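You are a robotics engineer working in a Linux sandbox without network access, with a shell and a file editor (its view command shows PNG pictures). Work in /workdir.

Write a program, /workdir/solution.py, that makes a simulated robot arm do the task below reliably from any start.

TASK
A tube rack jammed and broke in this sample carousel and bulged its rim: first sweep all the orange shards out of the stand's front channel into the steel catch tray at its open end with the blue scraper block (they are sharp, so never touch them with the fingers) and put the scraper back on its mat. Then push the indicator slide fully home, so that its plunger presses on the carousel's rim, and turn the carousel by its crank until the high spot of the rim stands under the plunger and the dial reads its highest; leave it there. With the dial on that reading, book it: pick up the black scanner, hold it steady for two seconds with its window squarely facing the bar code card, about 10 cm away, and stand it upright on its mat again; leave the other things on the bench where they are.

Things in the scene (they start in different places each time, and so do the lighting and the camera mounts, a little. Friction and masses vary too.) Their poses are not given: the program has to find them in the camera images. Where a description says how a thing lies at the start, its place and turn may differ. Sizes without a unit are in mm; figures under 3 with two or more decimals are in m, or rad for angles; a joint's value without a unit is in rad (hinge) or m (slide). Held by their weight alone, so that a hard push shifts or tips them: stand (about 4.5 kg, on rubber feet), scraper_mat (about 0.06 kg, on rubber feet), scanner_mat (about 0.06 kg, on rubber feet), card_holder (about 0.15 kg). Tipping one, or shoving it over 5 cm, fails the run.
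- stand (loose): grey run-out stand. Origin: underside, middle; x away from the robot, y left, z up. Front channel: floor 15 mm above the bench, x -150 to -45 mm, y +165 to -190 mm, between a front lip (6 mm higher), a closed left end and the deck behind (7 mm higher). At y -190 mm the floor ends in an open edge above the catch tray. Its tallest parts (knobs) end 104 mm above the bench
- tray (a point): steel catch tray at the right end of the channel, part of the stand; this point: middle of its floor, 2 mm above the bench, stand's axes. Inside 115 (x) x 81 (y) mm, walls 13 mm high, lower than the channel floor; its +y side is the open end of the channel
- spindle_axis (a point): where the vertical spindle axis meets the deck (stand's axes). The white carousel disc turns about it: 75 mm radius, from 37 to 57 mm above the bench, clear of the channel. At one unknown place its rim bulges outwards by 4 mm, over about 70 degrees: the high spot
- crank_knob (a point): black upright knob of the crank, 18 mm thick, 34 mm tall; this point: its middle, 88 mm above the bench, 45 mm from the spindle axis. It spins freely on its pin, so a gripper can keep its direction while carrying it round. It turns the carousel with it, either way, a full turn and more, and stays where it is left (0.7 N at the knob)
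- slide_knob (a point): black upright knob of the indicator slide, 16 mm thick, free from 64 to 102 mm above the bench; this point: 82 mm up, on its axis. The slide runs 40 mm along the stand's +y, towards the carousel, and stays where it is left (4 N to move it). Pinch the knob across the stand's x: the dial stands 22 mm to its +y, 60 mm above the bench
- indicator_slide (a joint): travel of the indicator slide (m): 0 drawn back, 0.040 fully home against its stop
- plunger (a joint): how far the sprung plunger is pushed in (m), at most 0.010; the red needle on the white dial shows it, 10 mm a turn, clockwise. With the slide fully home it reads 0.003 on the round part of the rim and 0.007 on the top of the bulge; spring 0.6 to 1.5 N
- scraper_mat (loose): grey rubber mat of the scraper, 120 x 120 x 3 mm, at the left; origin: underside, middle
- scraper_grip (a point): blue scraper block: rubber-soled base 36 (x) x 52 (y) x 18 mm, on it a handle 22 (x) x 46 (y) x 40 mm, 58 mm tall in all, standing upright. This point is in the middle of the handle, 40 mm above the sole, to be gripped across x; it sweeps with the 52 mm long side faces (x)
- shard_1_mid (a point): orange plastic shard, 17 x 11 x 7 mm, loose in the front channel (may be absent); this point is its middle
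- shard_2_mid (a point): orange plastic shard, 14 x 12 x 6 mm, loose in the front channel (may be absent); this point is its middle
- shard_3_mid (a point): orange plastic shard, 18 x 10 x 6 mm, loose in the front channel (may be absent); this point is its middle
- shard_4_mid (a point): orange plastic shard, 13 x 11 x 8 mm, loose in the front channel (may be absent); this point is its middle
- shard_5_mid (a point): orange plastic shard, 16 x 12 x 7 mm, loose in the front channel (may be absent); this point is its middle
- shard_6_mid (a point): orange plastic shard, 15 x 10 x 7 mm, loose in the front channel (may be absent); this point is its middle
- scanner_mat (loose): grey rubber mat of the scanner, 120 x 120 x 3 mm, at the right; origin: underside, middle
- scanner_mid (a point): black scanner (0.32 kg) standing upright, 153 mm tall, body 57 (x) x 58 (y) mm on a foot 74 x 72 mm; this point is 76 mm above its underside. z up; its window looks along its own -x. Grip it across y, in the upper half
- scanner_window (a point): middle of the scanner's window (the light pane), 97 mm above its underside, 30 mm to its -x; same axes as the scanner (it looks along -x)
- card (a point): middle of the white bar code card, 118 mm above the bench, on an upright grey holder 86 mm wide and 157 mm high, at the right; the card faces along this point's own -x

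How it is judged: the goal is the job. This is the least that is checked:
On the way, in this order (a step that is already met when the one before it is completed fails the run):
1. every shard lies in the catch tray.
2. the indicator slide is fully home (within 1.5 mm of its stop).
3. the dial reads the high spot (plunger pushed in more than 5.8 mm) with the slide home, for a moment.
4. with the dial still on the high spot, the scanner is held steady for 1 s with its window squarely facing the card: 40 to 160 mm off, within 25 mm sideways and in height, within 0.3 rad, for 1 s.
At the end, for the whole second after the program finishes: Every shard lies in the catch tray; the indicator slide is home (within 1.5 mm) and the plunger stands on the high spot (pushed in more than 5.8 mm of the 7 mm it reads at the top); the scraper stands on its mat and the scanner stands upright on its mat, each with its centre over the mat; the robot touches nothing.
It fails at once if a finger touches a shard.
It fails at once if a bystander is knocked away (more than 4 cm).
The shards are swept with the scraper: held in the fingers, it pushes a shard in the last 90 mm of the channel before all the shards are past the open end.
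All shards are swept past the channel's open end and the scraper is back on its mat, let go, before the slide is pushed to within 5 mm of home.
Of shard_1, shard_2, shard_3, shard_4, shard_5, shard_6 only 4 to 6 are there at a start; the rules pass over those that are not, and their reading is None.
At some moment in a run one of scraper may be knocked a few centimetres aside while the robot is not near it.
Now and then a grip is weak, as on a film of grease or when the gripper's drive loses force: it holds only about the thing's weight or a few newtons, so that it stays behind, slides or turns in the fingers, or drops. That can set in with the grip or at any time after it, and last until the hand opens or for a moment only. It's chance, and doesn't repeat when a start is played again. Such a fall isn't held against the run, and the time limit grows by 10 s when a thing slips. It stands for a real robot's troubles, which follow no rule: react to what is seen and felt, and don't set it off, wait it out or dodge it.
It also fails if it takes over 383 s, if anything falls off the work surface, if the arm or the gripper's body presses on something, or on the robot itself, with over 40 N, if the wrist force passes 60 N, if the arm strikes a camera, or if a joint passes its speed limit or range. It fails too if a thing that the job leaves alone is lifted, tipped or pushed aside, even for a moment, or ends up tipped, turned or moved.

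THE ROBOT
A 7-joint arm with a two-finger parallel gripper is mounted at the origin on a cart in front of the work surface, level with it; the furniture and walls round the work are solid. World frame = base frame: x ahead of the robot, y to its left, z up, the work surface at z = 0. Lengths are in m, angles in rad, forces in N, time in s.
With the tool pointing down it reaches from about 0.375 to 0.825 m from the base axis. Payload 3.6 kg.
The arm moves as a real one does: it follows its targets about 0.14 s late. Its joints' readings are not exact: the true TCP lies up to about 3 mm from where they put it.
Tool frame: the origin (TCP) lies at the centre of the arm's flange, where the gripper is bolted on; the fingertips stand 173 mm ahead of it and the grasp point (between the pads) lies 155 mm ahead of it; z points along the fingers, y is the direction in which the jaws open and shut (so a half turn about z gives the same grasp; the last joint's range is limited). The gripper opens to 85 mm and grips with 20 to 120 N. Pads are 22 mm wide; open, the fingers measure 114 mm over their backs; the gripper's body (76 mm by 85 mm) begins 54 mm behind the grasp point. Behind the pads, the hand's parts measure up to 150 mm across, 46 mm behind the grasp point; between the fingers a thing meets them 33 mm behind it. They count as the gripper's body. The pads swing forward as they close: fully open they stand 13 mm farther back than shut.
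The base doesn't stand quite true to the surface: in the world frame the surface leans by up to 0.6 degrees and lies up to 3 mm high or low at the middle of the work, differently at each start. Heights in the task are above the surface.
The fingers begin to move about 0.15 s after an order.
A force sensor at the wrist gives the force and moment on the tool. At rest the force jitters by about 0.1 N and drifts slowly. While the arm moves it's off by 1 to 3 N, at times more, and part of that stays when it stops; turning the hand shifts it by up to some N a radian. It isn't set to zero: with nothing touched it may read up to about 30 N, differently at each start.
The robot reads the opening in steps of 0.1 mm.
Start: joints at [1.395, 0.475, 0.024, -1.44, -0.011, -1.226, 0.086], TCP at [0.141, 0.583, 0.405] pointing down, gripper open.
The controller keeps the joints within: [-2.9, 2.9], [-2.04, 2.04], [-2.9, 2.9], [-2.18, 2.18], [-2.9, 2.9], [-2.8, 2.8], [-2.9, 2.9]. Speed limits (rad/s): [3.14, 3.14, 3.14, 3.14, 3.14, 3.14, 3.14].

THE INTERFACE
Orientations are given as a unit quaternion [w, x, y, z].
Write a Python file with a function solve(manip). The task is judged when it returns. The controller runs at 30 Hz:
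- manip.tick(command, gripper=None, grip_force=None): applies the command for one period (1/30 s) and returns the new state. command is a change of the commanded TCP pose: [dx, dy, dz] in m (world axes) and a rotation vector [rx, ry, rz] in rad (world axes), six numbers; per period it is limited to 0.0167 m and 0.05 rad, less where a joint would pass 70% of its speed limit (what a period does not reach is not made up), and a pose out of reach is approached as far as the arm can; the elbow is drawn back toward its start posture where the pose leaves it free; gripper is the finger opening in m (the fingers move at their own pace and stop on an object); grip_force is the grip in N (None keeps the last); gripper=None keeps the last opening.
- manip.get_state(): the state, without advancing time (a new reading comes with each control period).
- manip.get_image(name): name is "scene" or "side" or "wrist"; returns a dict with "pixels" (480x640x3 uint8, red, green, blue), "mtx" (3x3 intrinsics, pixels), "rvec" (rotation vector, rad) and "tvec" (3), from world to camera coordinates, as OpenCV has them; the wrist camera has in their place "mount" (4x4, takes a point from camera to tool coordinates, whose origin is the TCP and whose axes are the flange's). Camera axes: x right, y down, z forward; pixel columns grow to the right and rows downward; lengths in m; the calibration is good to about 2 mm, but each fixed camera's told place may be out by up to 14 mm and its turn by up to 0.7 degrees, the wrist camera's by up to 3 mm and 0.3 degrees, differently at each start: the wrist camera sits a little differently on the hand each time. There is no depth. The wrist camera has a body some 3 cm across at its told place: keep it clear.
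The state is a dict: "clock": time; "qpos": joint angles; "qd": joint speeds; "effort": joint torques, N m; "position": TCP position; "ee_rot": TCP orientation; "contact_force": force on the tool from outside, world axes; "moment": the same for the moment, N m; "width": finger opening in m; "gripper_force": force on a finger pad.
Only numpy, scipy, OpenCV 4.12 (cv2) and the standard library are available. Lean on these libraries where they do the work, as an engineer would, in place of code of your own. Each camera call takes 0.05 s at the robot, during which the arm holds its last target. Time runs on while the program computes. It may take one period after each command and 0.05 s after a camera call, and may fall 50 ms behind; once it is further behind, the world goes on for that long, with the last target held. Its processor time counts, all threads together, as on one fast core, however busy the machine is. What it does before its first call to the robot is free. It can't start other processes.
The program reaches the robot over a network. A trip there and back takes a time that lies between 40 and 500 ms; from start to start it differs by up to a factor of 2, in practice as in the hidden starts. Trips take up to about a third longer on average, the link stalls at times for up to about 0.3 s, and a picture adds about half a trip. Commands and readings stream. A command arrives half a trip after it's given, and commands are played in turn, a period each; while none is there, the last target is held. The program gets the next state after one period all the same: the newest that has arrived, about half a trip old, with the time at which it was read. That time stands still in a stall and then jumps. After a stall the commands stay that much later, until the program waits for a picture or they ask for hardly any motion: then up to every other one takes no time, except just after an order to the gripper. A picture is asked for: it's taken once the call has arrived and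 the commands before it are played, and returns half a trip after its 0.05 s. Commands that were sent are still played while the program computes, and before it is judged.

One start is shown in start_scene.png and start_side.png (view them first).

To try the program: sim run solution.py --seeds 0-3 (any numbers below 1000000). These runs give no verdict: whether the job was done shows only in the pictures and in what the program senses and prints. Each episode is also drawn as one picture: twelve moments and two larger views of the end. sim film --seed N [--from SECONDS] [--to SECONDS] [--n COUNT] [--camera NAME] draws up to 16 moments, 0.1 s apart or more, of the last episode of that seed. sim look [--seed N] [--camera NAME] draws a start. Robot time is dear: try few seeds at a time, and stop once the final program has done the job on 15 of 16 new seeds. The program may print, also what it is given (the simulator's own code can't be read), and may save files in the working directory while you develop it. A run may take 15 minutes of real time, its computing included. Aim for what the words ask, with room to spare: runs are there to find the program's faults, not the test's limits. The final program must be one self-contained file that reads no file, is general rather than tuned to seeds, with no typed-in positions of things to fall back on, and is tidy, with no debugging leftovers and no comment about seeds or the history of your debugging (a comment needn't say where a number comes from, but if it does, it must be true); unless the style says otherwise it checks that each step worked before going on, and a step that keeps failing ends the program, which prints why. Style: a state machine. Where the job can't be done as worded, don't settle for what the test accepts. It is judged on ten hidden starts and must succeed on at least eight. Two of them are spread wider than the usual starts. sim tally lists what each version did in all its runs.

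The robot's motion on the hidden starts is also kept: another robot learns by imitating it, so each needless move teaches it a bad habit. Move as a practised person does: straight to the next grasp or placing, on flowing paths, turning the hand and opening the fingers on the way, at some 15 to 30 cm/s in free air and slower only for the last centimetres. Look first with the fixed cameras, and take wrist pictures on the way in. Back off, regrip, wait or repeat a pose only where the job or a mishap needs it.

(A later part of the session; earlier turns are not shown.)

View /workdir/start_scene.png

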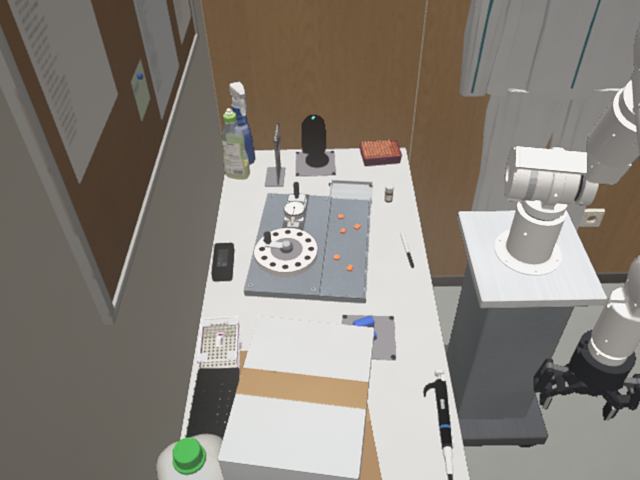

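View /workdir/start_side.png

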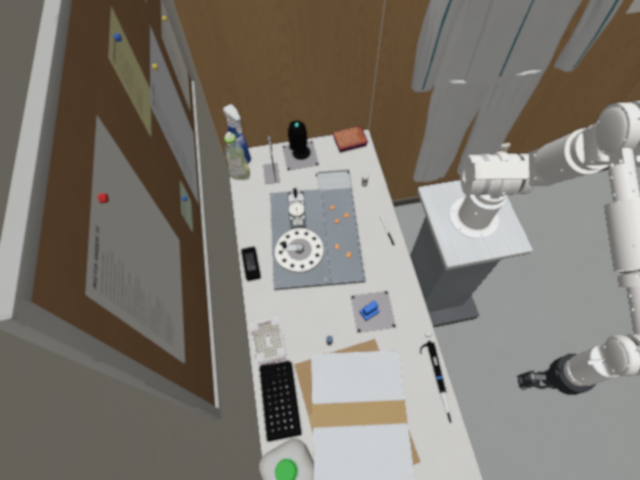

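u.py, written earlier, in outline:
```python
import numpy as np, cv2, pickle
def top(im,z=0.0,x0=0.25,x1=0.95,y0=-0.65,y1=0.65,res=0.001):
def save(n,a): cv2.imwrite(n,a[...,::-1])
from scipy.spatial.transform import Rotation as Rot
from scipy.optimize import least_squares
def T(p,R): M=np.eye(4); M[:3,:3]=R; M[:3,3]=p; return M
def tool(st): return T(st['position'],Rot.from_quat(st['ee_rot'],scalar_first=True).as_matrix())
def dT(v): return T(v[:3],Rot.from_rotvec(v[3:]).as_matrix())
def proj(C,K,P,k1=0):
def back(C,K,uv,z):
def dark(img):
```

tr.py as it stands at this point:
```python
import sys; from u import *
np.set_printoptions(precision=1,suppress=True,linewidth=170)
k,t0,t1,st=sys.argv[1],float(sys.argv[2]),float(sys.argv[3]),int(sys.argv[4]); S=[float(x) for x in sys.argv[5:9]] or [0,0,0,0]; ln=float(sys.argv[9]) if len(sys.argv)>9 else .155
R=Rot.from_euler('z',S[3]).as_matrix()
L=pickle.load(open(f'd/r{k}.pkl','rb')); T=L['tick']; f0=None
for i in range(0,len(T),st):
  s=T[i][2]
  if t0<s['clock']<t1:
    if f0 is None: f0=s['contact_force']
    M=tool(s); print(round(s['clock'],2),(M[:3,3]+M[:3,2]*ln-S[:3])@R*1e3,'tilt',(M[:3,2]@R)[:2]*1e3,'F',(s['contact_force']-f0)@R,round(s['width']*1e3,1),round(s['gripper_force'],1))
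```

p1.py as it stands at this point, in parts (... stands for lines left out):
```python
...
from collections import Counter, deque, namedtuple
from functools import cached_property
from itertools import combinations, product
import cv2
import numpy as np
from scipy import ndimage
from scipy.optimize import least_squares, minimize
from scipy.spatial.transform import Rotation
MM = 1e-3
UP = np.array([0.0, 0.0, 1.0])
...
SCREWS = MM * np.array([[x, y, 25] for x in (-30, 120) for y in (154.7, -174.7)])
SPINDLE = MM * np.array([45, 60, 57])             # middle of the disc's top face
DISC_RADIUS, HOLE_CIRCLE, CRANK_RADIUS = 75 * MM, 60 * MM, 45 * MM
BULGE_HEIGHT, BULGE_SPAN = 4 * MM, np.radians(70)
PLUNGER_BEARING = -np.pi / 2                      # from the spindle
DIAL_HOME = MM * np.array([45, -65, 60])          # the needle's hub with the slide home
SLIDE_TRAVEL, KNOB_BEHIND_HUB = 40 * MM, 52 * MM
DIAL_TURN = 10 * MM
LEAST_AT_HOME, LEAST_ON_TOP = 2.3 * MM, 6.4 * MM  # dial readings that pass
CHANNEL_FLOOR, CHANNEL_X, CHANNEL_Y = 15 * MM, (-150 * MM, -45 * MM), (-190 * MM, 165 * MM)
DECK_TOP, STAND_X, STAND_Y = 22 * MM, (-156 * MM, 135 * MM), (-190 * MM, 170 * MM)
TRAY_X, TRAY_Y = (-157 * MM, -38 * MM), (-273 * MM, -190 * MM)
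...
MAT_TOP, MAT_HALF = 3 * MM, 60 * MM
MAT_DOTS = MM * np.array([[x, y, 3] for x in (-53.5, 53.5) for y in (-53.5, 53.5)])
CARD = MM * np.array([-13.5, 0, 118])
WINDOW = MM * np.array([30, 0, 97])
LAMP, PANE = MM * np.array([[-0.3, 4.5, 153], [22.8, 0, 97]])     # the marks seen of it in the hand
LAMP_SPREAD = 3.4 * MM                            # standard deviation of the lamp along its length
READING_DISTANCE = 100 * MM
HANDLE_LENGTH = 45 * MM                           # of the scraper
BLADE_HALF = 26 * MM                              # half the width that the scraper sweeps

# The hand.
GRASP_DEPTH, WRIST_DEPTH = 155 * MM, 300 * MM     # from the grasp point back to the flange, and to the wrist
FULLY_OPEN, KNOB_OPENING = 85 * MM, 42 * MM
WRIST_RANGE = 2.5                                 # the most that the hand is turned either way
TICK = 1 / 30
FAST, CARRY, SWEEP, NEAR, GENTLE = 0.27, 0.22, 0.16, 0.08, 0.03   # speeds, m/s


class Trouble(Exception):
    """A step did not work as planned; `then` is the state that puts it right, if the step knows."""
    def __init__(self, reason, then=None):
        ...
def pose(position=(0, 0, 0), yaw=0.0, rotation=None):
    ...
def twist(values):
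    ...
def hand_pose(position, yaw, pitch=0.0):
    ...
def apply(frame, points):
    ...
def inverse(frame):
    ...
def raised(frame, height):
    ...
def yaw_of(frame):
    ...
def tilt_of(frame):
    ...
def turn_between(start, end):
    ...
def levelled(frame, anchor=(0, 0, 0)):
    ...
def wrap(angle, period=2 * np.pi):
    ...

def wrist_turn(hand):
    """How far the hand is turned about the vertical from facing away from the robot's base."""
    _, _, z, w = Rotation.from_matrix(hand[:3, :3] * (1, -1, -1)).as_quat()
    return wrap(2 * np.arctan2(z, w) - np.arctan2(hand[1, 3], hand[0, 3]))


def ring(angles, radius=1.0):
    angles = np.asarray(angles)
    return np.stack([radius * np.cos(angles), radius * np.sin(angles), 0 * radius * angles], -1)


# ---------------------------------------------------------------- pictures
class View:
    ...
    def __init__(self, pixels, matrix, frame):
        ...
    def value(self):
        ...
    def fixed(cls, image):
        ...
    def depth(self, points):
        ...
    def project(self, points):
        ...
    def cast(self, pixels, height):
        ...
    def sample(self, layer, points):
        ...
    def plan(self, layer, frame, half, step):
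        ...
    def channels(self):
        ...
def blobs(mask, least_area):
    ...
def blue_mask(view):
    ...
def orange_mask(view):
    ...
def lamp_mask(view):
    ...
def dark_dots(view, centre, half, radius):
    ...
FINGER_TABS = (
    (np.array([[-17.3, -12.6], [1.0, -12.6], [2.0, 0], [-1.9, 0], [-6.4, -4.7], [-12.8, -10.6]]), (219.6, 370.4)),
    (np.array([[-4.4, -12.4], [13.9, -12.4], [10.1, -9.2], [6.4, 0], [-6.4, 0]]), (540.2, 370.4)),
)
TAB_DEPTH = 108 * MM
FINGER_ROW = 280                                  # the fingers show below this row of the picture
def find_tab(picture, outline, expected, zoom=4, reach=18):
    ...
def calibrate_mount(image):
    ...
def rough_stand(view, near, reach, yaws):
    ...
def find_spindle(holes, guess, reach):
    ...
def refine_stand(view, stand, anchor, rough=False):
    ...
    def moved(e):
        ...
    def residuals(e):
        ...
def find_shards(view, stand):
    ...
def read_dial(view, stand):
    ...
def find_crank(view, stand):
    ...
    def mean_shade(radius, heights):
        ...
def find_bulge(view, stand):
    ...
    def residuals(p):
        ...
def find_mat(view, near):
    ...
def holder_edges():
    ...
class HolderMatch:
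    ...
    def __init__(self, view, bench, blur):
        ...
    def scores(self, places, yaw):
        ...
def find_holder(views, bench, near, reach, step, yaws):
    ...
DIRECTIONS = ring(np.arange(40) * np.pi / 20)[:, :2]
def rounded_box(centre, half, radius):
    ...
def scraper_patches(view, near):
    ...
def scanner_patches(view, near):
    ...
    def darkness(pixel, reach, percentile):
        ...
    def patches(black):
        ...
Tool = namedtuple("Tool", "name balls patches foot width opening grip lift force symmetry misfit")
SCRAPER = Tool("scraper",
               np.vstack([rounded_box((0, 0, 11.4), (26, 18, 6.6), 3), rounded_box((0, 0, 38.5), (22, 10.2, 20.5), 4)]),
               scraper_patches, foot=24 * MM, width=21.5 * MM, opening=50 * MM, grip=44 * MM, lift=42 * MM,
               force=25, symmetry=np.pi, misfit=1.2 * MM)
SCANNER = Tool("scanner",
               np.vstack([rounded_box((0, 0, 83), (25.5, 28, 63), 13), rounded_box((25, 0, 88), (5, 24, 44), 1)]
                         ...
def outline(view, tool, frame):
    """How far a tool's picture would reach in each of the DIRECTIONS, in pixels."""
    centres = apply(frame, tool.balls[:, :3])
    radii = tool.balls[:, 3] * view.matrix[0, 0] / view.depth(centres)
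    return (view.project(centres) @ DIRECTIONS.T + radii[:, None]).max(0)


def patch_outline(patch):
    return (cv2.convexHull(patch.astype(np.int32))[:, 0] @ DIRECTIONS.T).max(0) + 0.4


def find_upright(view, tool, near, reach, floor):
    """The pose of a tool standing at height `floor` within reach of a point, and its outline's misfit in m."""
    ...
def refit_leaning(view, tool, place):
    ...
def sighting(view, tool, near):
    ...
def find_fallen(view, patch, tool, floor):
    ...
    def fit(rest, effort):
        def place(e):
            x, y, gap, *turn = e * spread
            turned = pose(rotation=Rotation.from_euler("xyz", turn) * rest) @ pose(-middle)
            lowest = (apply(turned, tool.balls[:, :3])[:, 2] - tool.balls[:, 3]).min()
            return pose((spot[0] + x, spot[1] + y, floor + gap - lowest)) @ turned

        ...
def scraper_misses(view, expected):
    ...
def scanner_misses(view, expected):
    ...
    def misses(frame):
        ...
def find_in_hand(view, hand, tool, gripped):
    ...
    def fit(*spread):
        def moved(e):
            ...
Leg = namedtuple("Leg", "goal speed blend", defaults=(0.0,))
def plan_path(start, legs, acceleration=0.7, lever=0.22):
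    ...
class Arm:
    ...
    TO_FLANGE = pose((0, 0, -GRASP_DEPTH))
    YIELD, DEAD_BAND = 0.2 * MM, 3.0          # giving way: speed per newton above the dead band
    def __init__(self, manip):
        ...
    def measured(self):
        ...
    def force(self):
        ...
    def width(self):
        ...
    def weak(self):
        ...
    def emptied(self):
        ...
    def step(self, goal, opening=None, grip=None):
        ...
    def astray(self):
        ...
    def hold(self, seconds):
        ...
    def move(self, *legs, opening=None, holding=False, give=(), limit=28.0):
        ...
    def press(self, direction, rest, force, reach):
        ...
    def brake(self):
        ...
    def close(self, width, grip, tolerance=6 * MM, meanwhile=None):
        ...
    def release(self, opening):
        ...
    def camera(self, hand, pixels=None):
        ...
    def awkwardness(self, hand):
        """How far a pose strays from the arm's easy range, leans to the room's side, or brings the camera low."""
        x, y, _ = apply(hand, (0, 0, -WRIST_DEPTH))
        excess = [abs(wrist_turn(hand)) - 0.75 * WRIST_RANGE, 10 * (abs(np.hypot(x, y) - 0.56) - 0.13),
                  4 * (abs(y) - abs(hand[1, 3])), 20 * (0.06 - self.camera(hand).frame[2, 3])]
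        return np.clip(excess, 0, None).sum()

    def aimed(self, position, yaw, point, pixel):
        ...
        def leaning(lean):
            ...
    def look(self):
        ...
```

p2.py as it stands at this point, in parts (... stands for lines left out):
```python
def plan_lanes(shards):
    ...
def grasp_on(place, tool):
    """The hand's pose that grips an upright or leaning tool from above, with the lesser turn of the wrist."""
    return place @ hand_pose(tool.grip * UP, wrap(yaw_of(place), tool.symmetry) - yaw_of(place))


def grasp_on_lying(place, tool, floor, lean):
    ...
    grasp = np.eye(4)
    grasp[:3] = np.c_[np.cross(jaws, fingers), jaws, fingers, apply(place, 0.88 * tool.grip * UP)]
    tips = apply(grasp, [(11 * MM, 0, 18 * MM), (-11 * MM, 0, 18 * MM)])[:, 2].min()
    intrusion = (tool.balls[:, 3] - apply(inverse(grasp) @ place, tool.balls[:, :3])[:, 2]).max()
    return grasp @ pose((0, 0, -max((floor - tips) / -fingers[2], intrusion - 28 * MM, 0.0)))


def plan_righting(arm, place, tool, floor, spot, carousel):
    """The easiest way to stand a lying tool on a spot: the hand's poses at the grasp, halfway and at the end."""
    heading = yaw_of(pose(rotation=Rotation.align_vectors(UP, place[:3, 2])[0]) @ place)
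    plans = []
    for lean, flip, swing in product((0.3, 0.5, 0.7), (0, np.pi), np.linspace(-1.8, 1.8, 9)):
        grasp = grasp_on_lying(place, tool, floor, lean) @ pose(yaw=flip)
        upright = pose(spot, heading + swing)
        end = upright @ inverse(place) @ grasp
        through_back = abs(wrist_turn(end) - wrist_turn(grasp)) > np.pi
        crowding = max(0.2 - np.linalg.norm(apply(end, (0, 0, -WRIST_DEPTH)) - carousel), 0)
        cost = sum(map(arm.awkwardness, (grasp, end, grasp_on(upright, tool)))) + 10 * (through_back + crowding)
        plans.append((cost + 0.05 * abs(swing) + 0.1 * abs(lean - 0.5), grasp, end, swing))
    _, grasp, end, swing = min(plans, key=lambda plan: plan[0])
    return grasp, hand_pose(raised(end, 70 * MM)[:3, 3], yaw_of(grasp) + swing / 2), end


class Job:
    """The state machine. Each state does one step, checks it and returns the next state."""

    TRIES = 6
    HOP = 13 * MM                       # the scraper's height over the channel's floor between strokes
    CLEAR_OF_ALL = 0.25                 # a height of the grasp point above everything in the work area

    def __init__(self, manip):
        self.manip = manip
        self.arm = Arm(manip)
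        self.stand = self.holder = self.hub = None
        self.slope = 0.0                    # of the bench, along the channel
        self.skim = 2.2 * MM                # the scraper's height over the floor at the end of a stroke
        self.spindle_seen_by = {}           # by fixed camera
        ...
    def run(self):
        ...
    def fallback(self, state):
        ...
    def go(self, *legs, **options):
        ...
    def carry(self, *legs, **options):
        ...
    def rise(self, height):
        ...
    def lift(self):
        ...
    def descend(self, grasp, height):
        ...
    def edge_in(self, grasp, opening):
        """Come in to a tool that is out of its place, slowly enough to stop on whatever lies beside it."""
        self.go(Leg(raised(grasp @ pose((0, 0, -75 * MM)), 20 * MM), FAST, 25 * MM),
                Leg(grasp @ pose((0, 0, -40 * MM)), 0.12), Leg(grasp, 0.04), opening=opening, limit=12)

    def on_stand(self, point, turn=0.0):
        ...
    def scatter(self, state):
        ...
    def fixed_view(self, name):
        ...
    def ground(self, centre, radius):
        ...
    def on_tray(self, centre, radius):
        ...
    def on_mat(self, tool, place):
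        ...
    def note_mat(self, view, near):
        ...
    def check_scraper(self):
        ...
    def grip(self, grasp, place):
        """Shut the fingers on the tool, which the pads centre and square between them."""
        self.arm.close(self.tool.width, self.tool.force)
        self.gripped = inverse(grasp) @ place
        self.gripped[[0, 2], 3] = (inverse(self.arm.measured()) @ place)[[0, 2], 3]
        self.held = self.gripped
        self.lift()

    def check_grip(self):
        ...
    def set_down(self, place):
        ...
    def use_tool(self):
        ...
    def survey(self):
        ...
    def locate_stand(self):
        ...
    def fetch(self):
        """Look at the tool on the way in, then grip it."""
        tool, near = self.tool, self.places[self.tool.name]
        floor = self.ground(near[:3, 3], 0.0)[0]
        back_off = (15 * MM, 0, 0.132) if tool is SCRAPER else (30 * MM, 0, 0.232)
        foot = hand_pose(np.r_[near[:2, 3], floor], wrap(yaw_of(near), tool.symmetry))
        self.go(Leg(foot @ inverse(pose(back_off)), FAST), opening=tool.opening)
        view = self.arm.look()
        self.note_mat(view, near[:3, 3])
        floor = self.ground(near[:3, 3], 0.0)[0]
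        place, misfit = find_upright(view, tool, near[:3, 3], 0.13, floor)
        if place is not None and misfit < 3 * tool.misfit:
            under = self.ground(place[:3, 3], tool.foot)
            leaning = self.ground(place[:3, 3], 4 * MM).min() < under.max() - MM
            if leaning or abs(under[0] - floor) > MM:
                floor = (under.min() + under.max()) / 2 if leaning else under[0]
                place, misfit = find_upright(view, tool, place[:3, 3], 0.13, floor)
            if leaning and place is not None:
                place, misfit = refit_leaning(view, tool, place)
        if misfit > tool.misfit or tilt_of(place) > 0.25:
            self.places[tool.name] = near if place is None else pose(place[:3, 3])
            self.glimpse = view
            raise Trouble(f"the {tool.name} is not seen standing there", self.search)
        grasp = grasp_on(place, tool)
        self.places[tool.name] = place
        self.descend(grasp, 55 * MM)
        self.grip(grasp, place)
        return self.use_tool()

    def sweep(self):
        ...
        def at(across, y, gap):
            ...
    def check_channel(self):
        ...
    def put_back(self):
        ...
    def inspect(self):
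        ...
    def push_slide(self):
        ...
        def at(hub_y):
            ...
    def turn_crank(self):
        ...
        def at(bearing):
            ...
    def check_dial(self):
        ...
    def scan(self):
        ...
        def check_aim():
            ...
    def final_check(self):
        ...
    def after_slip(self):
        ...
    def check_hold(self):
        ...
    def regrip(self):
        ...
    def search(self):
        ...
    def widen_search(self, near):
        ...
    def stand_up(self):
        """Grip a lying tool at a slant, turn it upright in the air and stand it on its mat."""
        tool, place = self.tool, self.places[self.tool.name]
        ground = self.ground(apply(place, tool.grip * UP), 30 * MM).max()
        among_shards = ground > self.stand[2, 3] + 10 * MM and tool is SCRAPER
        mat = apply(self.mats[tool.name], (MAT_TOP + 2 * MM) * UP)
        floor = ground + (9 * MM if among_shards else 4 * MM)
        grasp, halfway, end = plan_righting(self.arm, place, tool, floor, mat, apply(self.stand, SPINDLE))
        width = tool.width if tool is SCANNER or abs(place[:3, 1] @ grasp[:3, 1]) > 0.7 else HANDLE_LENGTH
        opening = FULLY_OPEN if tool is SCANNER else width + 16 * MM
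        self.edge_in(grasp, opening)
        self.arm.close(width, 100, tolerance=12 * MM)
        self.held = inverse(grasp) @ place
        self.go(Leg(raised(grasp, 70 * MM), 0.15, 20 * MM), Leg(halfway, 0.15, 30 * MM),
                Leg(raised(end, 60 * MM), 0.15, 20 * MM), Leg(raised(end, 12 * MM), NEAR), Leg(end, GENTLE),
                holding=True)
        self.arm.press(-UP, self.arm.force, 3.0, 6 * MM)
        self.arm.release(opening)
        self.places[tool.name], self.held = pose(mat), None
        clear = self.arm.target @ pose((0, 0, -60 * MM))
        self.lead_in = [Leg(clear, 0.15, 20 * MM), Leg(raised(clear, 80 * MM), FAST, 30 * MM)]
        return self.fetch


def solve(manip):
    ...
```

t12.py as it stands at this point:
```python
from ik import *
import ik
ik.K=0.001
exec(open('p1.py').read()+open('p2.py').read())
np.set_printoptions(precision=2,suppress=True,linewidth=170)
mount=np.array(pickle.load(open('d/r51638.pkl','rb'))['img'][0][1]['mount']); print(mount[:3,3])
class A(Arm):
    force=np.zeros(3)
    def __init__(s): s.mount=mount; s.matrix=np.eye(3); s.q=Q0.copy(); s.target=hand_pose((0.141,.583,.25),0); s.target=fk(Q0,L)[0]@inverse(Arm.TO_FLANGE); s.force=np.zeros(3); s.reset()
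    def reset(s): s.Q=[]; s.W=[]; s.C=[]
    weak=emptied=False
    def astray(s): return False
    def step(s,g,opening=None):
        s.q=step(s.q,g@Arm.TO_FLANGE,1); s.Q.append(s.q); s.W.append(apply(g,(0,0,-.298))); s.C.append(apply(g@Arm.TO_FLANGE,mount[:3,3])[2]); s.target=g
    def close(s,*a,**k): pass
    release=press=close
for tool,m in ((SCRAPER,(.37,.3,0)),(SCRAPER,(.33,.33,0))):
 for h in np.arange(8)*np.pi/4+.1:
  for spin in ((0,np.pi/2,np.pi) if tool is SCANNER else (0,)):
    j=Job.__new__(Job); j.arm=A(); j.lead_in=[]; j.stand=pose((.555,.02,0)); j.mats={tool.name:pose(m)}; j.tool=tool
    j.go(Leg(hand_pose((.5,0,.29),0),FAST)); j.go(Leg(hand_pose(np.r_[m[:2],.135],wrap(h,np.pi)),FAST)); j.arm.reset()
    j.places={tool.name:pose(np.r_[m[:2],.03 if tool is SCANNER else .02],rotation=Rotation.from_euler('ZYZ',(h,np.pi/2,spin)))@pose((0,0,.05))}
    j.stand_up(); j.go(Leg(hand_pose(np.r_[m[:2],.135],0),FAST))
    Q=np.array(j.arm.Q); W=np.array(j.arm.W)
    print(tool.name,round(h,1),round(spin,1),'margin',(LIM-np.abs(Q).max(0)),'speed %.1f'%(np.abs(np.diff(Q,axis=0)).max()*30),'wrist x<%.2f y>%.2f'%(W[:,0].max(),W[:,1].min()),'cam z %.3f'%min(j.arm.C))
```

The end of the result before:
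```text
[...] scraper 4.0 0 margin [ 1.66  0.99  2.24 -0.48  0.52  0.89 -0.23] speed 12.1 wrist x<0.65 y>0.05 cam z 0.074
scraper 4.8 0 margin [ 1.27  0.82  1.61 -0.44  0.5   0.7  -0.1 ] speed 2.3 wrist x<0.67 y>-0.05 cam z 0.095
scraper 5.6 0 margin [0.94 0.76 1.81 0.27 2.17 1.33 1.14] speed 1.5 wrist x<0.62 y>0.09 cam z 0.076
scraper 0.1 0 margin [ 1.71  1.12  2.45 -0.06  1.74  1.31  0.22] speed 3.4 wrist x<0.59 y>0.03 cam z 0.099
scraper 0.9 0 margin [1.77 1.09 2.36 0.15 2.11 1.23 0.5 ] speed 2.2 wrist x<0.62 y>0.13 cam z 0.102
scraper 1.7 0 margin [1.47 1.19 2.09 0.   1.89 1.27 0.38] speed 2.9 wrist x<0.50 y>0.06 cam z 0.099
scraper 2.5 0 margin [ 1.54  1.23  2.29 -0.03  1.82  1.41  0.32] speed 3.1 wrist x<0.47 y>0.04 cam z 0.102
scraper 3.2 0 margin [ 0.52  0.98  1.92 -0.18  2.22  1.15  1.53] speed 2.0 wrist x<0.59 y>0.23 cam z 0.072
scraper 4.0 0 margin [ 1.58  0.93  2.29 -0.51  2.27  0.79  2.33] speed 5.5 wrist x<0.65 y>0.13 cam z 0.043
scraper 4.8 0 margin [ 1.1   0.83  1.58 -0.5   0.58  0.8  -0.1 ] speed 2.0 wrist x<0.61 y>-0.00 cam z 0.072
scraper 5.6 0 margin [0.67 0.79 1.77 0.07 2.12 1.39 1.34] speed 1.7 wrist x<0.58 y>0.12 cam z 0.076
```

```bash
cd /workdir && python3 - <<'E'
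def rep(s,a,b):
    assert s.count(a)==1,(a,s.count(a)); return s.replace(a,b)
s=open('p1.py').read()
s=rep(s,"WRIST_RANGE = 2.5 ","WRIST_NEAREST, WRIST_FARTHEST = 0.405, 0.69       # its easy distances from the base's axis\nWRIST_RANGE = 2.5 ")
s=rep(s,'''        excess = [abs(wrist_turn(hand)) - 0.75 * WRIST_RANGE, 10 * (abs(np.hypot(x, y) - 0.56) - 0.13),
                  4 * (abs(y) - abs(hand[1, 3])), 20 * (0.06 - self.camera(hand).frame[2, 3])]
''','''        excess = [abs(wrist_turn(hand)) - 0.75 * WRIST_RANGE, 4 * (abs(y) - abs(hand[1, 3])),
                  100 * (WRIST_NEAREST - np.hypot(x, y)), 10 * (np.hypot(x, y) - WRIST_FARTHEST),
                  20 * (0.06 - self.camera(hand).frame[2, 3])]
''')
s=rep(s,'''def ring(angles''','''def within_reach(hand):
    """The same pose, leaning outwards about the grasp point if the wrist would be too near the base."""
    wrist = apply(hand, (0, 0, -WRIST_DEPTH)) * (1, 1, 0)
    lean = max(WRIST_NEAREST - np.linalg.norm(wrist), 0) / WRIST_DEPTH * np.cross(UP, wrist) / np.linalg.norm(wrist)
    return twist(np.r_[hand[:3, 3], lean]) @ pose(-hand[:3, 3]) @ hand


def ring(angles''')
open('p1.py','w').write(s)
s=open('p2.py').read()
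s=rep(s,'''    return place @ hand_pose(tool.grip * UP, wrap(yaw_of(place), tool.symmetry) - yaw_of(place))
''','''    return within_reach(place @ hand_pose(tool.grip * UP, wrap(yaw_of(place), tool.symmetry) - yaw_of(place)))
''')
s=rep(s,"Leg(foot @ inverse(pose(back_off)), FAST)","Leg(within_reach(foot @ inverse(pose(back_off))), FAST)")
s=rep(s,'''        self.gripped = inverse(grasp) @ place
        self.gripped[[0, 2], 3] = (inverse(self.arm.measured()) @ place)[[0, 2], 3]
''','''        up = grasp[:3, :3].T @ place[:3, 2]
        x, _, z = (inverse(self.arm.measured()) @ place)[:3, 3]
        spin = 0.0 if grasp[:3, 0] @ place[:3, 0] > 0 else np.pi
        turn = Rotation.from_euler("zxy", [spin, np.pi, np.arctan2(-up[0], -up[2])])
        self.gripped = pose((x, 0, z), rotation=turn)
''')
a=s.index('def plan_righting'); b=s.index('class Job')
s=s[:a]+'''def plan_righting(arm, place, tool, floor, spot, carousel):
    """The easiest way to stand a lying tool on a spot or, failing that, to lay it there with its head outwards.

    Returns the hand's poses at the grasp, halfway and at the end."""
    heading = yaw_of(pose(rotation=Rotation.align_vectors(UP, place[:3, 2])[0]) @ place)
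    underside = np.r_[apply(place, tool.grip / 2 * UP)[:2], lowest_height(tool, place)]
    plans = []
    for lean, flip, swing in product((-0.3, 0.0, 0.3, 0.5, 0.7), (0, np.pi), np.linspace(-1.8, 1.8, 9)):
        grasp = grasp_on_lying(place, tool, floor, lean) @ pose(yaw=flip)
        if lean > 0:
            goal = pose(spot, heading + swing)
            cost = arm.awkwardness(grasp_on(goal, tool)) + 0.1 * abs(lean - 0.5)
        else:
            goal = pose(spot, swing) @ pose(-underside) @ place
            cost = 2.0 - goal[:3, 2] @ spot
        end = goal @ inverse(place) @ grasp
        through_back = abs(wrist_turn(end) - wrist_turn(grasp)) > np.pi
        crowding = max(0.2 - np.linalg.norm(apply(end, (0, 0, -WRIST_DEPTH)) - carousel), 0)
        cost += arm.awkwardness(grasp) + arm.awkwardness(end) + 10 * (through_back + crowding) + 0.05 * abs(swing)
        plans.append((cost, grasp, end, swing))
    _, grasp, end, swing = min(plans, key=lambda plan: plan[0])
    return grasp, hand_pose(raised(end, 70 * MM)[:3, 3], yaw_of(grasp) + swing / 2), end


'''+s[b:]
s=rep(s,'"""Grip a lying tool at a slant, turn it upright in the air and stand it on its mat."""','"""Grip a lying tool at a slant, turn it in the air as planned and put it on its mat."""')
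open('p2.py','w').write(s)
s=open('p1.py').read()
s=rep(s,'''            lowest = (apply(turned, tool.balls[:, :3])[:, 2] - tool.balls[:, 3]).min()
            return pose((spot[0] + x, spot[1] + y, floor + gap - lowest)) @ turned
''','''            return pose((spot[0] + x, spot[1] + y, floor + gap - lowest_height(tool, turned))) @ turned
''')
s=rep(s,'''def patch_outline(''','''def lowest_height(tool, frame):
    return (apply(frame, tool.balls[:, :3])[:, 2] - tool.balls[:, 3]).min()


def patch_outline(''')
open('p1.py','w').write(s)
E
python3 t12.py; python3 - <<'E'
exec(open('/workdir/p1.py').read()+open('/workdir/p2.py').read())
np.set_printoptions(precision=3,suppress=True)
for pl in (pose((.4,.3,0),.3),pose((.4,.3,0),2.9),pose((.27,.25,0),.7),pose((.27,.25,0),-.8)):
    grasp=grasp_on(pl,SCRAPER); j=Job.__new__(Job); j.tool=SCRAPER; j.lift=lambda:0
    class A: close=lambda *a:0; measured=lambda s:grasp
    j.arm=A(); j.grip(grasp,pl); print(np.abs(j.gripped-inverse(grasp)@pl).max(0), np.hypot(*apply(grasp,(0,0,-.3))[:2]), (grasp@j.gripped@pose(.044*UP))[:3,3])
E
```

```text
[ 0.07 -0.02  0.03]
scraper 0.1 0 margin [1.81 1.09 2.45 0.01 1.83 1.26 0.31] speed 3.0 wrist x<0.63 y>-0.00 cam z 0.099
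scraper 0.9 0 margin [ 1.92  1.1   2.45 -0.08  1.57  1.5   0.1 ] speed 3.9 wrist x<0.49 y>-0.04 cam z 0.124
scraper 1.7 0 margin [1.59 1.05 2.09 0.1  2.12 1.01 0.56] speed 2.3 wrist x<0.54 y>0.06 cam z 0.073
scraper 2.5 0 margin [0.92 0.89 1.97 0.32 2.07 1.22 1.07] speed 1.2 wrist x<0.59 y>0.12 cam z 0.074
scraper 3.2 0 margin [1.57 1.25 2.11 0.08 2.24 1.78 1.31] speed 1.1 wrist x<0.37 y>0.29 cam z 0.146
scraper 4.0 0 margin [1.78 1.35 2.36 0.22 2.11 1.7  1.87] speed 0.7 wrist x<0.43 y>0.23 cam z 0.124
scraper 4.8 0 margin [ 1.27  0.82  1.61 -0.44  0.5   0.7  -0.1 ] speed 2.3 wrist x<0.67 y>-0.05 cam z 0.095
scraper 5.6 0 margin [0.94 0.76 1.81 0.27 2.17 1.33 1.14] speed 1.5 wrist x<0.62 y>0.09 cam z 0.076
scraper 0.1 0 margin [ 1.71  1.12  2.45 -0.06  1.74  1.31  0.22] speed 3.4 wrist x<0.59 y>0.03 cam z 0.099
scraper 0.9 0 margin [1.77 1.09 2.36 0.15 2.11 1.23 0.5 ] speed 2.2 wrist x<0.62 y>0.13 cam z 0.102
scraper 1.7 0 margin [1.47 1.19 2.09 0.   1.89 1.27 0.38] speed 2.9 wrist x<0.50 y>0.06 cam z 0.099
scraper 2.5 0 margin [ 1.54  1.23  2.29 -0.03  1.82  1.41  0.32] speed 3.1 wrist x<0.47 y>0.04 cam z 0.102
scraper 3.2 0 margin [1.65 1.37 2.4  0.24 2.14 1.73 1.86] speed 0.6 wrist x<0.39 y>0.26 cam z 0.123
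scraper 4.0 0 margin [1.68 1.37 2.37 0.19 2.09 1.74 1.78] speed 0.7 wrist x<0.39 y>0.26 cam z 0.124
scraper 4.8 0 margin [1.47 1.3  2.08 0.18 2.17 1.85 1.06] speed 0.6 wrist x<0.35 y>0.24 cam z 0.146
scraper 5.6 0 margin [ 1.27  1.18  1.98 -0.32 -0.89  1.56 -0.34] speed 2.9 wrist x<0.58 y>0.05 cam z 0.074
[0. 0. 0. 0.] 0.5 [0.4   0.3   0.044]
[0. 0. 0. 0.] 0.5 [0.4   0.3   0.044]
[0.    0.006 0.006 0.   ] 0.40490602154172467 [0.27  0.25  0.044]
[0.    0.123 0.123 0.005] 0.40490602154172467 [0.27  0.25  0.044]
```

```bash
cd /workdir && python3 - <<'E'
def rep(s,a,b):
    assert s.count(a)==1,(a,s.count(a)); return s.replace(a,b)
s=open('p2.py').read()
s=rep(s,"+ 0.05 * abs(swing)","+ 0.3 * abs(swing)")
s=rep(s,'''        clear = self.arm.target @ pose((0, 0, -60 * MM))
        self.lead_in = [Leg(clear, 0.15, 20 * MM), Leg(raised(clear, 80 * MM), FAST, 30 * MM)]
''','''        clear = self.arm.target @ pose((0, 0, -45 * MM))
        above = hand_pose(mat + (tool.grip + 85 * MM) * UP, yaw_of(end))
        self.go(Leg(clear, 0.15, 15 * MM), Leg(raised(clear, 40 * MM), FAST, 20 * MM), Leg(above, FAST))
''')
open('p2.py','w').write(s)
E
sed -i "s/'cam z %.3f'%min(j.arm.C))/'cam z %.3f'%min(j.arm.C),Q[:,3].argmin(),len(Q),'q7 %.1f'%Q[len(Q)\/\/3,6])/" t12.py; python3 t12.py
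```

```text
[ 0.07 -0.02  0.03]
scraper 0.1 0 margin [0.76 0.51 1.76 0.11 2.49 1.26 1.34] speed 1.4 wrist x<0.63 y>0.30 cam z 0.099 165 297 q7 0.3
scraper 0.9 0 margin [1.81 1.1  2.45 0.05 1.73 1.5  0.1 ] speed 2.2 wrist x<0.49 y>-0.03 cam z 0.124 162 346 q7 -0.5
scraper 1.7 0 margin [1.59 1.05 2.09 0.2  2.2  1.01 0.56] speed 1.7 wrist x<0.54 y>0.07 cam z 0.073 228 417 q7 -0.4
scraper 2.5 0 margin [0.92 0.89 1.97 0.32 2.07 1.3  1.07] speed 1.2 wrist x<0.58 y>0.13 cam z 0.074 121 303 q7 1.8
scraper 3.2 0 margin [1.64 1.31 2.24 0.08 2.34 1.89 1.71] speed 1.0 wrist x<0.37 y>0.29 cam z 0.146 67 238 q7 0.5
scraper 4.0 0 margin [1.65 1.35 2.22 0.22 2.11 1.75 1.62] speed 1.0 wrist x<0.42 y>0.23 cam z 0.124 69 291 q7 -0.1
scraper 4.8 0 margin [ 1.27  0.82  1.57 -0.44  0.5   0.78 -0.07] speed 2.3 wrist x<0.66 y>-0.05 cam z 0.095 83 401 q7 0.2
scraper 5.6 0 margin [0.97 0.76 1.86 0.31 2.17 1.33 1.14] speed 1.2 wrist x<0.62 y>0.09 cam z 0.076 166 303 q7 0.6
scraper 0.1 0 margin [0.68 0.54 1.78 0.13 2.51 1.31 1.2 ] speed 1.4 wrist x<0.59 y>0.33 cam z 0.099 162 297 q7 0.4
scraper 0.9 0 margin [0.67 0.32 1.73 0.13 2.43 1.51 1.09] speed 1.2 wrist x<0.45 y>0.33 cam z 0.124 161 323 q7 0.1
scraper 1.7 0 margin [1.47 1.19 2.09 0.15 2.03 1.27 0.38] speed 1.9 wrist x<0.49 y>0.07 cam z 0.099 229 421 q7 -0.4
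scraper 2.5 0 margin [0.88 0.9  2.01 0.31 2.02 1.36 0.97] speed 1.3 wrist x<0.54 y>0.16 cam z 0.074 301 303 q7 1.9
scraper 3.2 0 margin [1.57 1.37 2.27 0.24 2.14 1.76 1.59] speed 1.0 wrist x<0.39 y>0.27 cam z 0.123 68 253 q7 0.4
scraper 4.0 0 margin [1.54 1.37 2.23 0.19 2.09 1.75 1.51] speed 1.0 wrist x<0.38 y>0.26 cam z 0.124 69 291 q7 0.0
scraper 4.8 0 margin [1.47 1.38 2.09 0.02 2.33 1.85 1.06] speed 1.1 wrist x<0.34 y>0.24 cam z 0.146 155 367 q7 -1.0
scraper 5.6 0 margin [ 1.3   1.18  2.   -0.32 -0.89  1.61 -0.36] speed 2.9 wrist x<0.58 y>0.05 cam z 0.074 73 424 q7 0.6
```

```bash
cd /workdir && python3 - <<'E'
def rep(s,a,b):
    assert s.count(a)==1,(a,s.count(a)); return s.replace(a,b)
s=open('p2.py').read()
s=rep(s,'''        self.go(Leg(raised(grasp @ pose((0, 0, -75 * MM)), 20 * MM), FAST, 25 * MM),
''','''        above = within_reach(hand_pose(grasp[:3, 3] + 0.11 * UP, yaw_of(grasp)))
        self.go(Leg(above, FAST, 30 * MM), Leg(grasp @ pose((0, 0, -75 * MM)), FAST, 20 * MM),
''')
open('p2.py','w').write(s)
E
python3 t12.py | cut -c1-90; cat p1.py p2.py rec.py > dev.py; sim run dev.py --seeds 103
```

```text
[ 0.07 -0.02  0.03]
scraper 0.1 0 margin [0.76 0.51 1.76 0.11 2.5  1.29 1.33] speed 1.4 wrist x<0.63 y>0.30 ca
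scraper 0.9 0 margin [1.81 1.1  2.45 0.05 1.73 1.53 0.1 ] speed 2.2 wrist x<0.49 y>-0.03 c
scraper 1.7 0 margin [1.59 1.08 2.09 0.21 2.17 1.3  0.52] speed 1.7 wrist x<0.51 y>0.07 ca
scraper 2.5 0 margin [0.94 0.9  1.98 0.31 2.08 1.31 1.05] speed 1.2 wrist x<0.58 y>0.13 ca
scraper 3.2 0 margin [1.63 1.31 2.25 0.08 2.34 1.89 1.71] speed 1.0 wrist x<0.37 y>0.29 ca
scraper 4.0 0 margin [1.65 1.35 2.22 0.17 2.11 1.8  1.62] speed 1.0 wrist x<0.42 y>0.23 ca
scraper 4.8 0 margin [1.59 1.04 2.09 0.06 1.9  0.97 0.43] speed 2.0 wrist x<0.66 y>-0.04 c
scraper 5.6 0 margin [0.98 0.77 1.87 0.3  2.18 1.36 1.12] speed 1.2 wrist x<0.62 y>0.09 ca
scraper 0.1 0 margin [0.68 0.54 1.79 0.13 2.52 1.34 1.19] speed 1.4 wrist x<0.59 y>0.33 ca
scraper 0.9 0 margin [0.67 0.32 1.73 0.13 2.43 1.54 1.08] speed 1.2 wrist x<0.45 y>0.33 ca
scraper 1.7 0 margin [1.47 1.19 2.09 0.16 2.02 1.48 0.36] speed 1.9 wrist x<0.49 y>0.07 ca
scraper 2.5 0 margin [0.89 0.91 2.02 0.31 2.02 1.37 0.95] speed 1.3 wrist x<0.54 y>0.16 ca
scraper 3.2 0 margin [1.56 1.37 2.26 0.19 2.14 1.8  1.6 ] speed 1.0 wrist x<0.39 y>0.27 ca
scraper 4.0 0 margin [1.54 1.37 2.23 0.16 2.09 1.8  1.51] speed 1.0 wrist x<0.38 y>0.26 ca
scraper 4.8 0 margin [1.47 1.38 2.09 0.03 2.33 1.85 1.06] speed 1.1 wrist x<0.34 y>0.24 ca
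scraper 5.6 0 margin [1.42 1.25 2.29 0.13 2.05 1.61 0.57] speed 1.7 wrist x<0.58 y>0.12 ca
seed 103: ran (82.93 s, 0.43 s of it while the program computed)
  peaks (forces smoothed over 0.04 s; joint_speed as a share of its limit): {'wrist_N': 23.39, 'joint_speed': 0.53}
  printed:
      0.0 s  survey
      0.0 s  locate_stand
      3.7 s  fetch
      7.0 s  sweep
             the grip went slack
      7.8 s  check_hold
             the scraper is out of the fingers
      8.2 s  fetch
     11.1 s  sweep
     15.9 s  sweep
     21.9 s  check_channel
     22.4 s  put_back
     26.4 s  inspect
     29.3 s  push_slide
     35.2 s  turn_crank
             the dial reads 2.75 mm
     40.8 s  check_dial
             the dial reads 6.69 mm
     43.8 s  fetch
     48.0 s  scan
     52.5 s  put_back
     55.5 s  final_check
             the scraper does not stand on its mat
     57.0 s  fetch
             the scraper is not seen standing there
     61.6 s  search
     61.6 s  stand_up
     72.9 s  fetch
     77.5 s  put_back
     79.7 s  final_check
    Done: shards in the tray, dial on the high spot, card scanned, tools on their mats.
    key 53528
seed 103 drawn, picture: /workdir/pics/film_63_103.png
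1 run
```

```bash
cd /workdir && sim film --seed 103 --from 60 --to 83 --n 16 --camera scene; python3 -c "
from u import *
sheet('53528',s=.5,cols=5)"; sim tally | tail -3
```

View /workdir/pics/a.png

```text
picture: /workdir/pics/part_6_103.png
version 11, devt.py: 2 runs, on seeds 2,4; peak wrist force 59 N, highest fall 4 mm, largest shift of a thing to be left alone 0 mm
version 12, solution.py as it stands: 4 runs, on seeds 100-103; peak wrist force 60 N, highest fall 4 mm, largest shift of a thing to be left alone 2 mm
version 13, dev.py: 1 runs, on seeds 103; peak wrist force 23 N, highest fall 4 mm, largest shift of a thing to be left alone 32 mm
```

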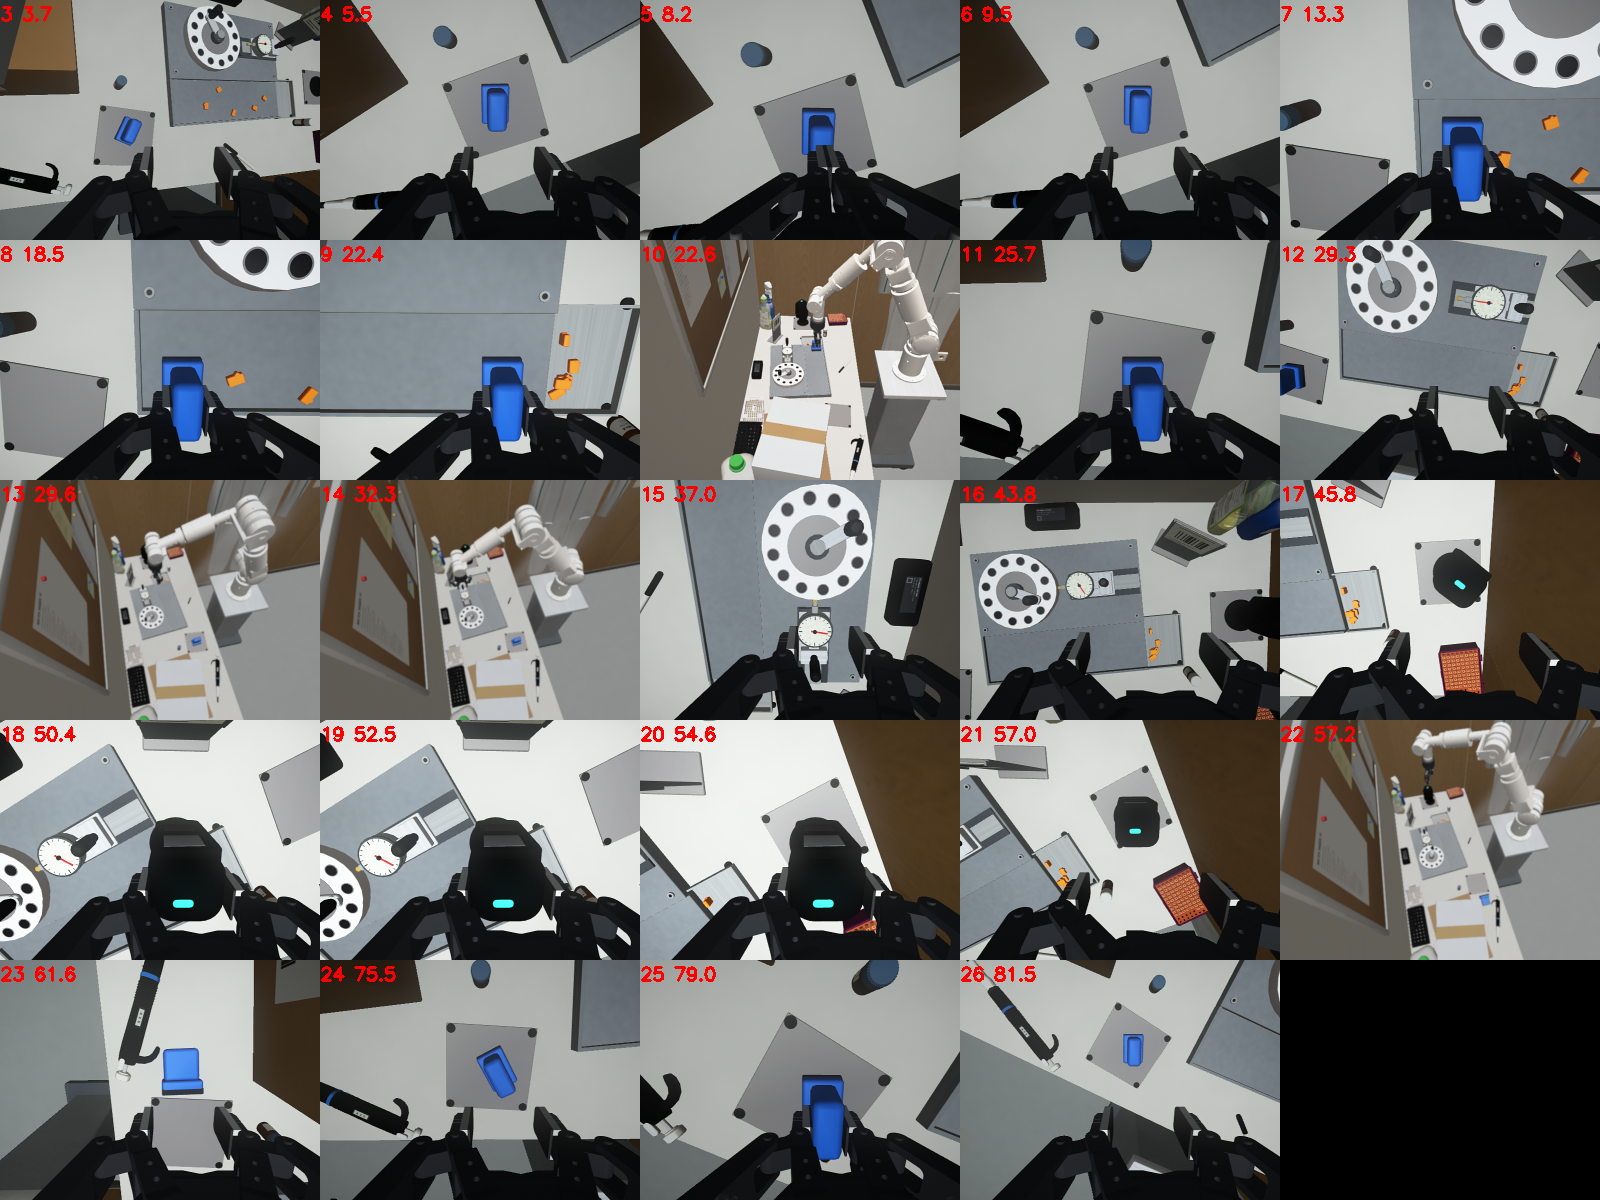

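View /workdir/pics/part_6_103.png

```bash
cd /workdir && python3 tr.py 53528 62 73 6; sim film --seed 103 --from 62.5 --to 70 --n 16 --camera wrist
```

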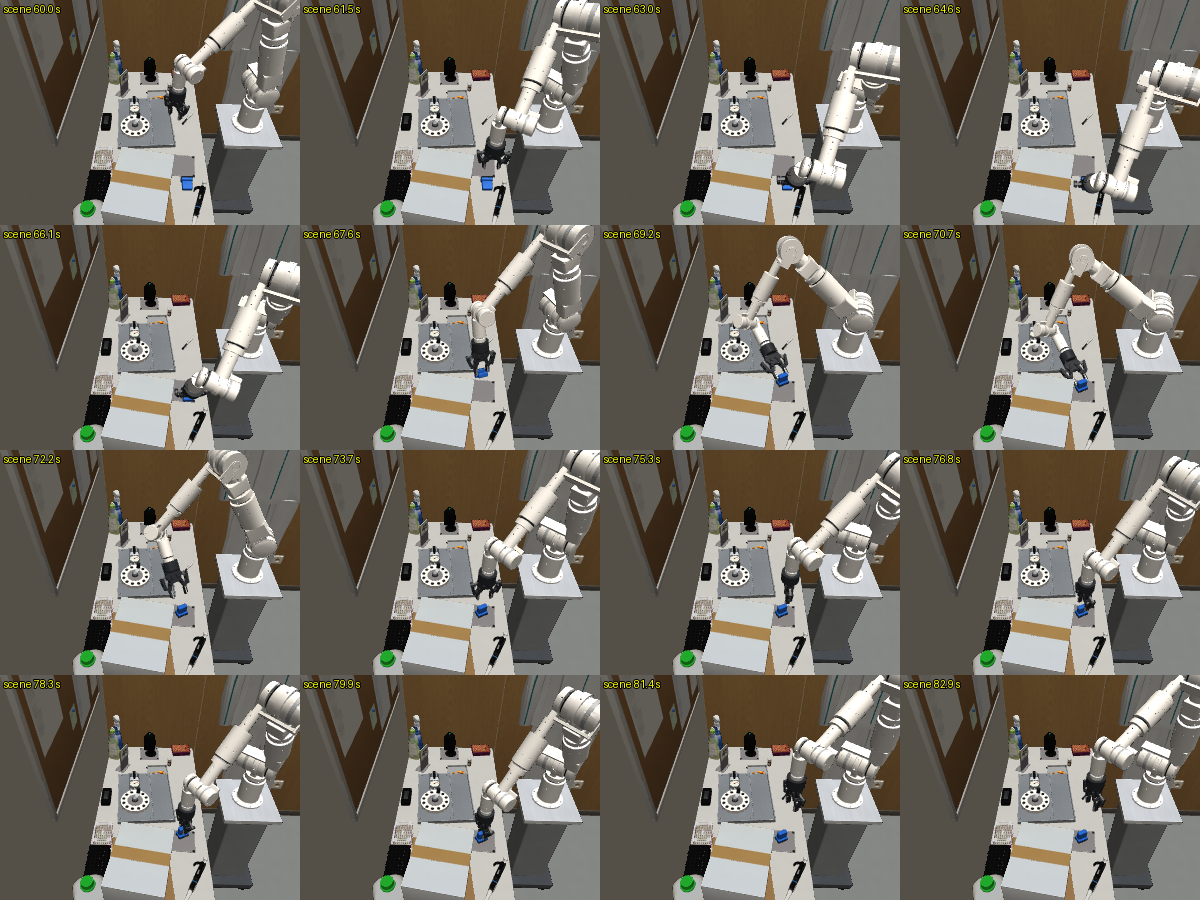

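```text
62.2 [356.1 388.6 128.9] tilt [-0.1 -0.5] F [0. 0. 0.] 55.9 0.0
62.4 [358.4 398.6 129.8] tilt [ -2.7 -12.4] F [ 0.3  0.4 -0. ] 61.0 0.0
62.6 [363.1 419.5 125.6] tilt [ -0.2 -81.1] F [ 0.1  0.4 -1. ] 61.0 0.0
62.8 [363.6 433.1 112.6] tilt [   0.9 -228.2] F [0.7 0.4 0.3] 61.0 0.0
63.0 [358.9 448.5  96.7] tilt [   5.1 -378.3] F [ 0.1  0.8 -0.2] 61.0 0.0
63.2 [358.1 451.2  83.2] tilt [  10.1 -453.9] F [ 0.7  0.9 -0.3] 61.0 0.0
63.4 [363.  441.3  66.7] tilt [  11.4 -474.9] F [ 0.   0.7 -0.5] 61.0 0.0
63.6 [366.7 431.3  55.4] tilt [   8.6 -478.6] F [ 0.2  0.7 -0.1] 61.0 0.0
63.8 [365.7 427.6  47.8] tilt [   8.5 -478.9] F [ 0.2 -0.1 -0.2] 61.0 0.0
64.0 [364.4 424.6  40.6] tilt [   9.5 -479.2] F [0.3 0.8 0.1] 61.0 0.0
64.2 [364.1 421.   33.5] tilt [   9.8 -479.4] F [ 0.1  1.1 -0.4] 61.0 0.0
64.4 [364.3 417.1  26.7] tilt [   9.5 -479.6] F [0.7 0.5 0.2] 61.0 0.3
64.6 [363.9 415.7  25.1] tilt [  10.9 -481.4] F [0.7 1.6 8.3] 61.0 4.3
64.8 [363.9 414.6  26.3] tilt [  15.3 -485.9] F [-0.7 -2.1 12.6] 43.3 101.8
65.0 [363.7 414.6  26.3] tilt [  18.1 -487. ] F [ 2.   2.8 14.1] 43.3 101.2
65.2 [363.7 414.6  26.3] tilt [  18.  -486.8] F [ 2.8  2.7 12.2] 43.3 100.9
65.4 [361.5 413.7  27.4] tilt [   6.5 -484.8] F [-0.9 -0.3 -3.4] 43.2 101.6
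65.6 [363.8 413.9  53.9] tilt [   7.1 -483.1] F [ 0.3  0.1 -1.5] 43.2 101.6
65.8 [364.7 414.8  82.7] tilt [  12.9 -468. ] F [ 1.   3.4 -1.1] 43.2 101.6
66.0 [363.8 402.2  96.1] tilt [  18.9 -423. ] F [ 0.4  0.2 -1.2] 43.2 101.6
66.2 [368.4 379.5 100.8] tilt [  21.3 -355.3] F [ 0.5  1.4 -1.7] 43.2 101.6
66.4 [372.5 356.7 104.6] tilt [  21.7 -281.6] F [ 0.7  0.3 -2.2] 43.2 101.6
66.6 [376.6 333.7 108.3] tilt [  19.5 -206.1] F [ 0.5  0.6 -2.5] 43.2 101.6
66.8 [381.5 309.5 112.1] tilt [  14.9 -130.1] F [ 0.1  0.6 -1.8] 43.2 101.6
67.0 [385.1 287.8 115.4] tilt [  3.6 -47.4] F [-0.3  1.1 -1.4] 43.2 101.6
67.2 [386.7 274.2 116.8] tilt [-28.3  59.2] F [ 1.2  0.5 -2.1] 43.2 101.6
67.4 [386.6 270.1 116.1] tilt [-78.4 178.2] F [ 0.6  0.5 -1.5] 43.2 101.6
67.6 [389.1 270.7 117.2] tilt [-118.9  300.4] F [ 1.1  1.4 -1.7] 43.2 101.7
67.8 [387.7 267.6 114.8] tilt [-171.8  406.3] F [ 0.4  1.  -1.5] 43.2 101.7
68.0 [388.  265.8 112.9] tilt [-221.7  509.9] F [ 0.2  0.2 -1.8] 43.2 101.7
68.2 [388.4 265.3 111.4] tilt [-269.8  604. ] F [ 0.2  0.6 -1.7] 43.2 101.7
68.4 [388.5 265.1 110. ] tilt [-315.7  686.2] F [ 0.3  0.5 -1.6] 43.2 101.7
68.6 [388.8 264.7 108.5] tilt [-358.1  755.2] F [-0.3  0.8 -1.6] 43.2 101.7
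68.8 [388.9 264.6 106.9] tilt [-396.3  808.6] F [ 0.1 -0.3 -1.5] 43.2 101.7
69.0 [389.1 264.4  99.5] tilt [-422.5  839.5] F [-0.3  0.2 -1. ] 43.2 101.8
69.2 [388.7 266.1  84.9] tilt [-432.   848.5] F [ 0.1  1.3 -1.5] 43.2 101.8
69.4 [389.4 268.2  69.5] tilt [-431.   852.4] F [ 0.6  0.3 -1.2] 43.2 101.8
69.6 [388.9 268.7  57.4] tilt [-432.5  852. ] F [ 0.7  1.  -1.7] 43.2 101.8
69.8 [388.8 268.9  50.6] tilt [-432.9  851.6] F [ 0.5  0.3 -1.9] 43.2 101.8
70.0 [388.7 268.9  46.9] tilt [-433.1  851.5] F [-0.2  0.7 -1.7] 43.2 101.8
70.2 [388.7 268.9  45. ] tilt [-433.2  851.4] F [ 0.1  1.1 -1.8] 43.2 101.8
70.4 [388.7 268.9  42.9] tilt [-433.2  851.4] F [ 0.2  0.5 -1.9] 43.2 101.8
70.6 [388.7 268.9  41. ] tilt [-433.1  851.4] F [ 0.2  0.7 -2.2] 43.2 101.8
70.8 [388.6 269.   40.7] tilt [-433.4  851.3] F [ 0.6  0.7 -0.2] 60.6 0.0
71.0 [389.2 268.1  40.5] tilt [-434.   850.7] F [0.  1.  0.1] 61.0 0.0
71.2 [394.  256.3  44.5] tilt [-441.3  848.2] F [-0.4  1.8 -0.6] 61.0 0.0
71.4 [406.8 233.3  57.2] tilt [-428.5  854.2] F [ 0.9  0.4 -0.5] 61.0 0.0
71.6 [410.6 228.4  78.9] tilt [-426.6  850.2] F [0.6 1.  0.5] 61.0 0.0
71.8 [409.  232.1  95.3] tilt [-415.5  828.3] F [-0.   0.7  0.8] 61.0 0.0
72.0 [405.1 239.4 101.3] tilt [-383.8  761.2] F [ 0.1  0.5 -0.8] 61.0 0.0
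72.2 [399.4 250.1 108.1] tilt [-323.8  634.2] F [0.1 0.4 0.6] 61.0 0.0
72.4 [393.6 260.4 114.9] tilt [-242.5  467.6] F [ 0.1  0.8 -1.2] 61.0 0.0
72.6 [387.2 271.7 121.9] tilt [-148.5  276.5] F [ 0.5  0.6 -0.2] 61.0 0.0
72.8 [377.8 285.1 127.5] tilt [-63.7 106.2] F [-0.4  1.3 -0.6] 61.0 0.0
picture: /workdir/pics/part_7_103.png
```

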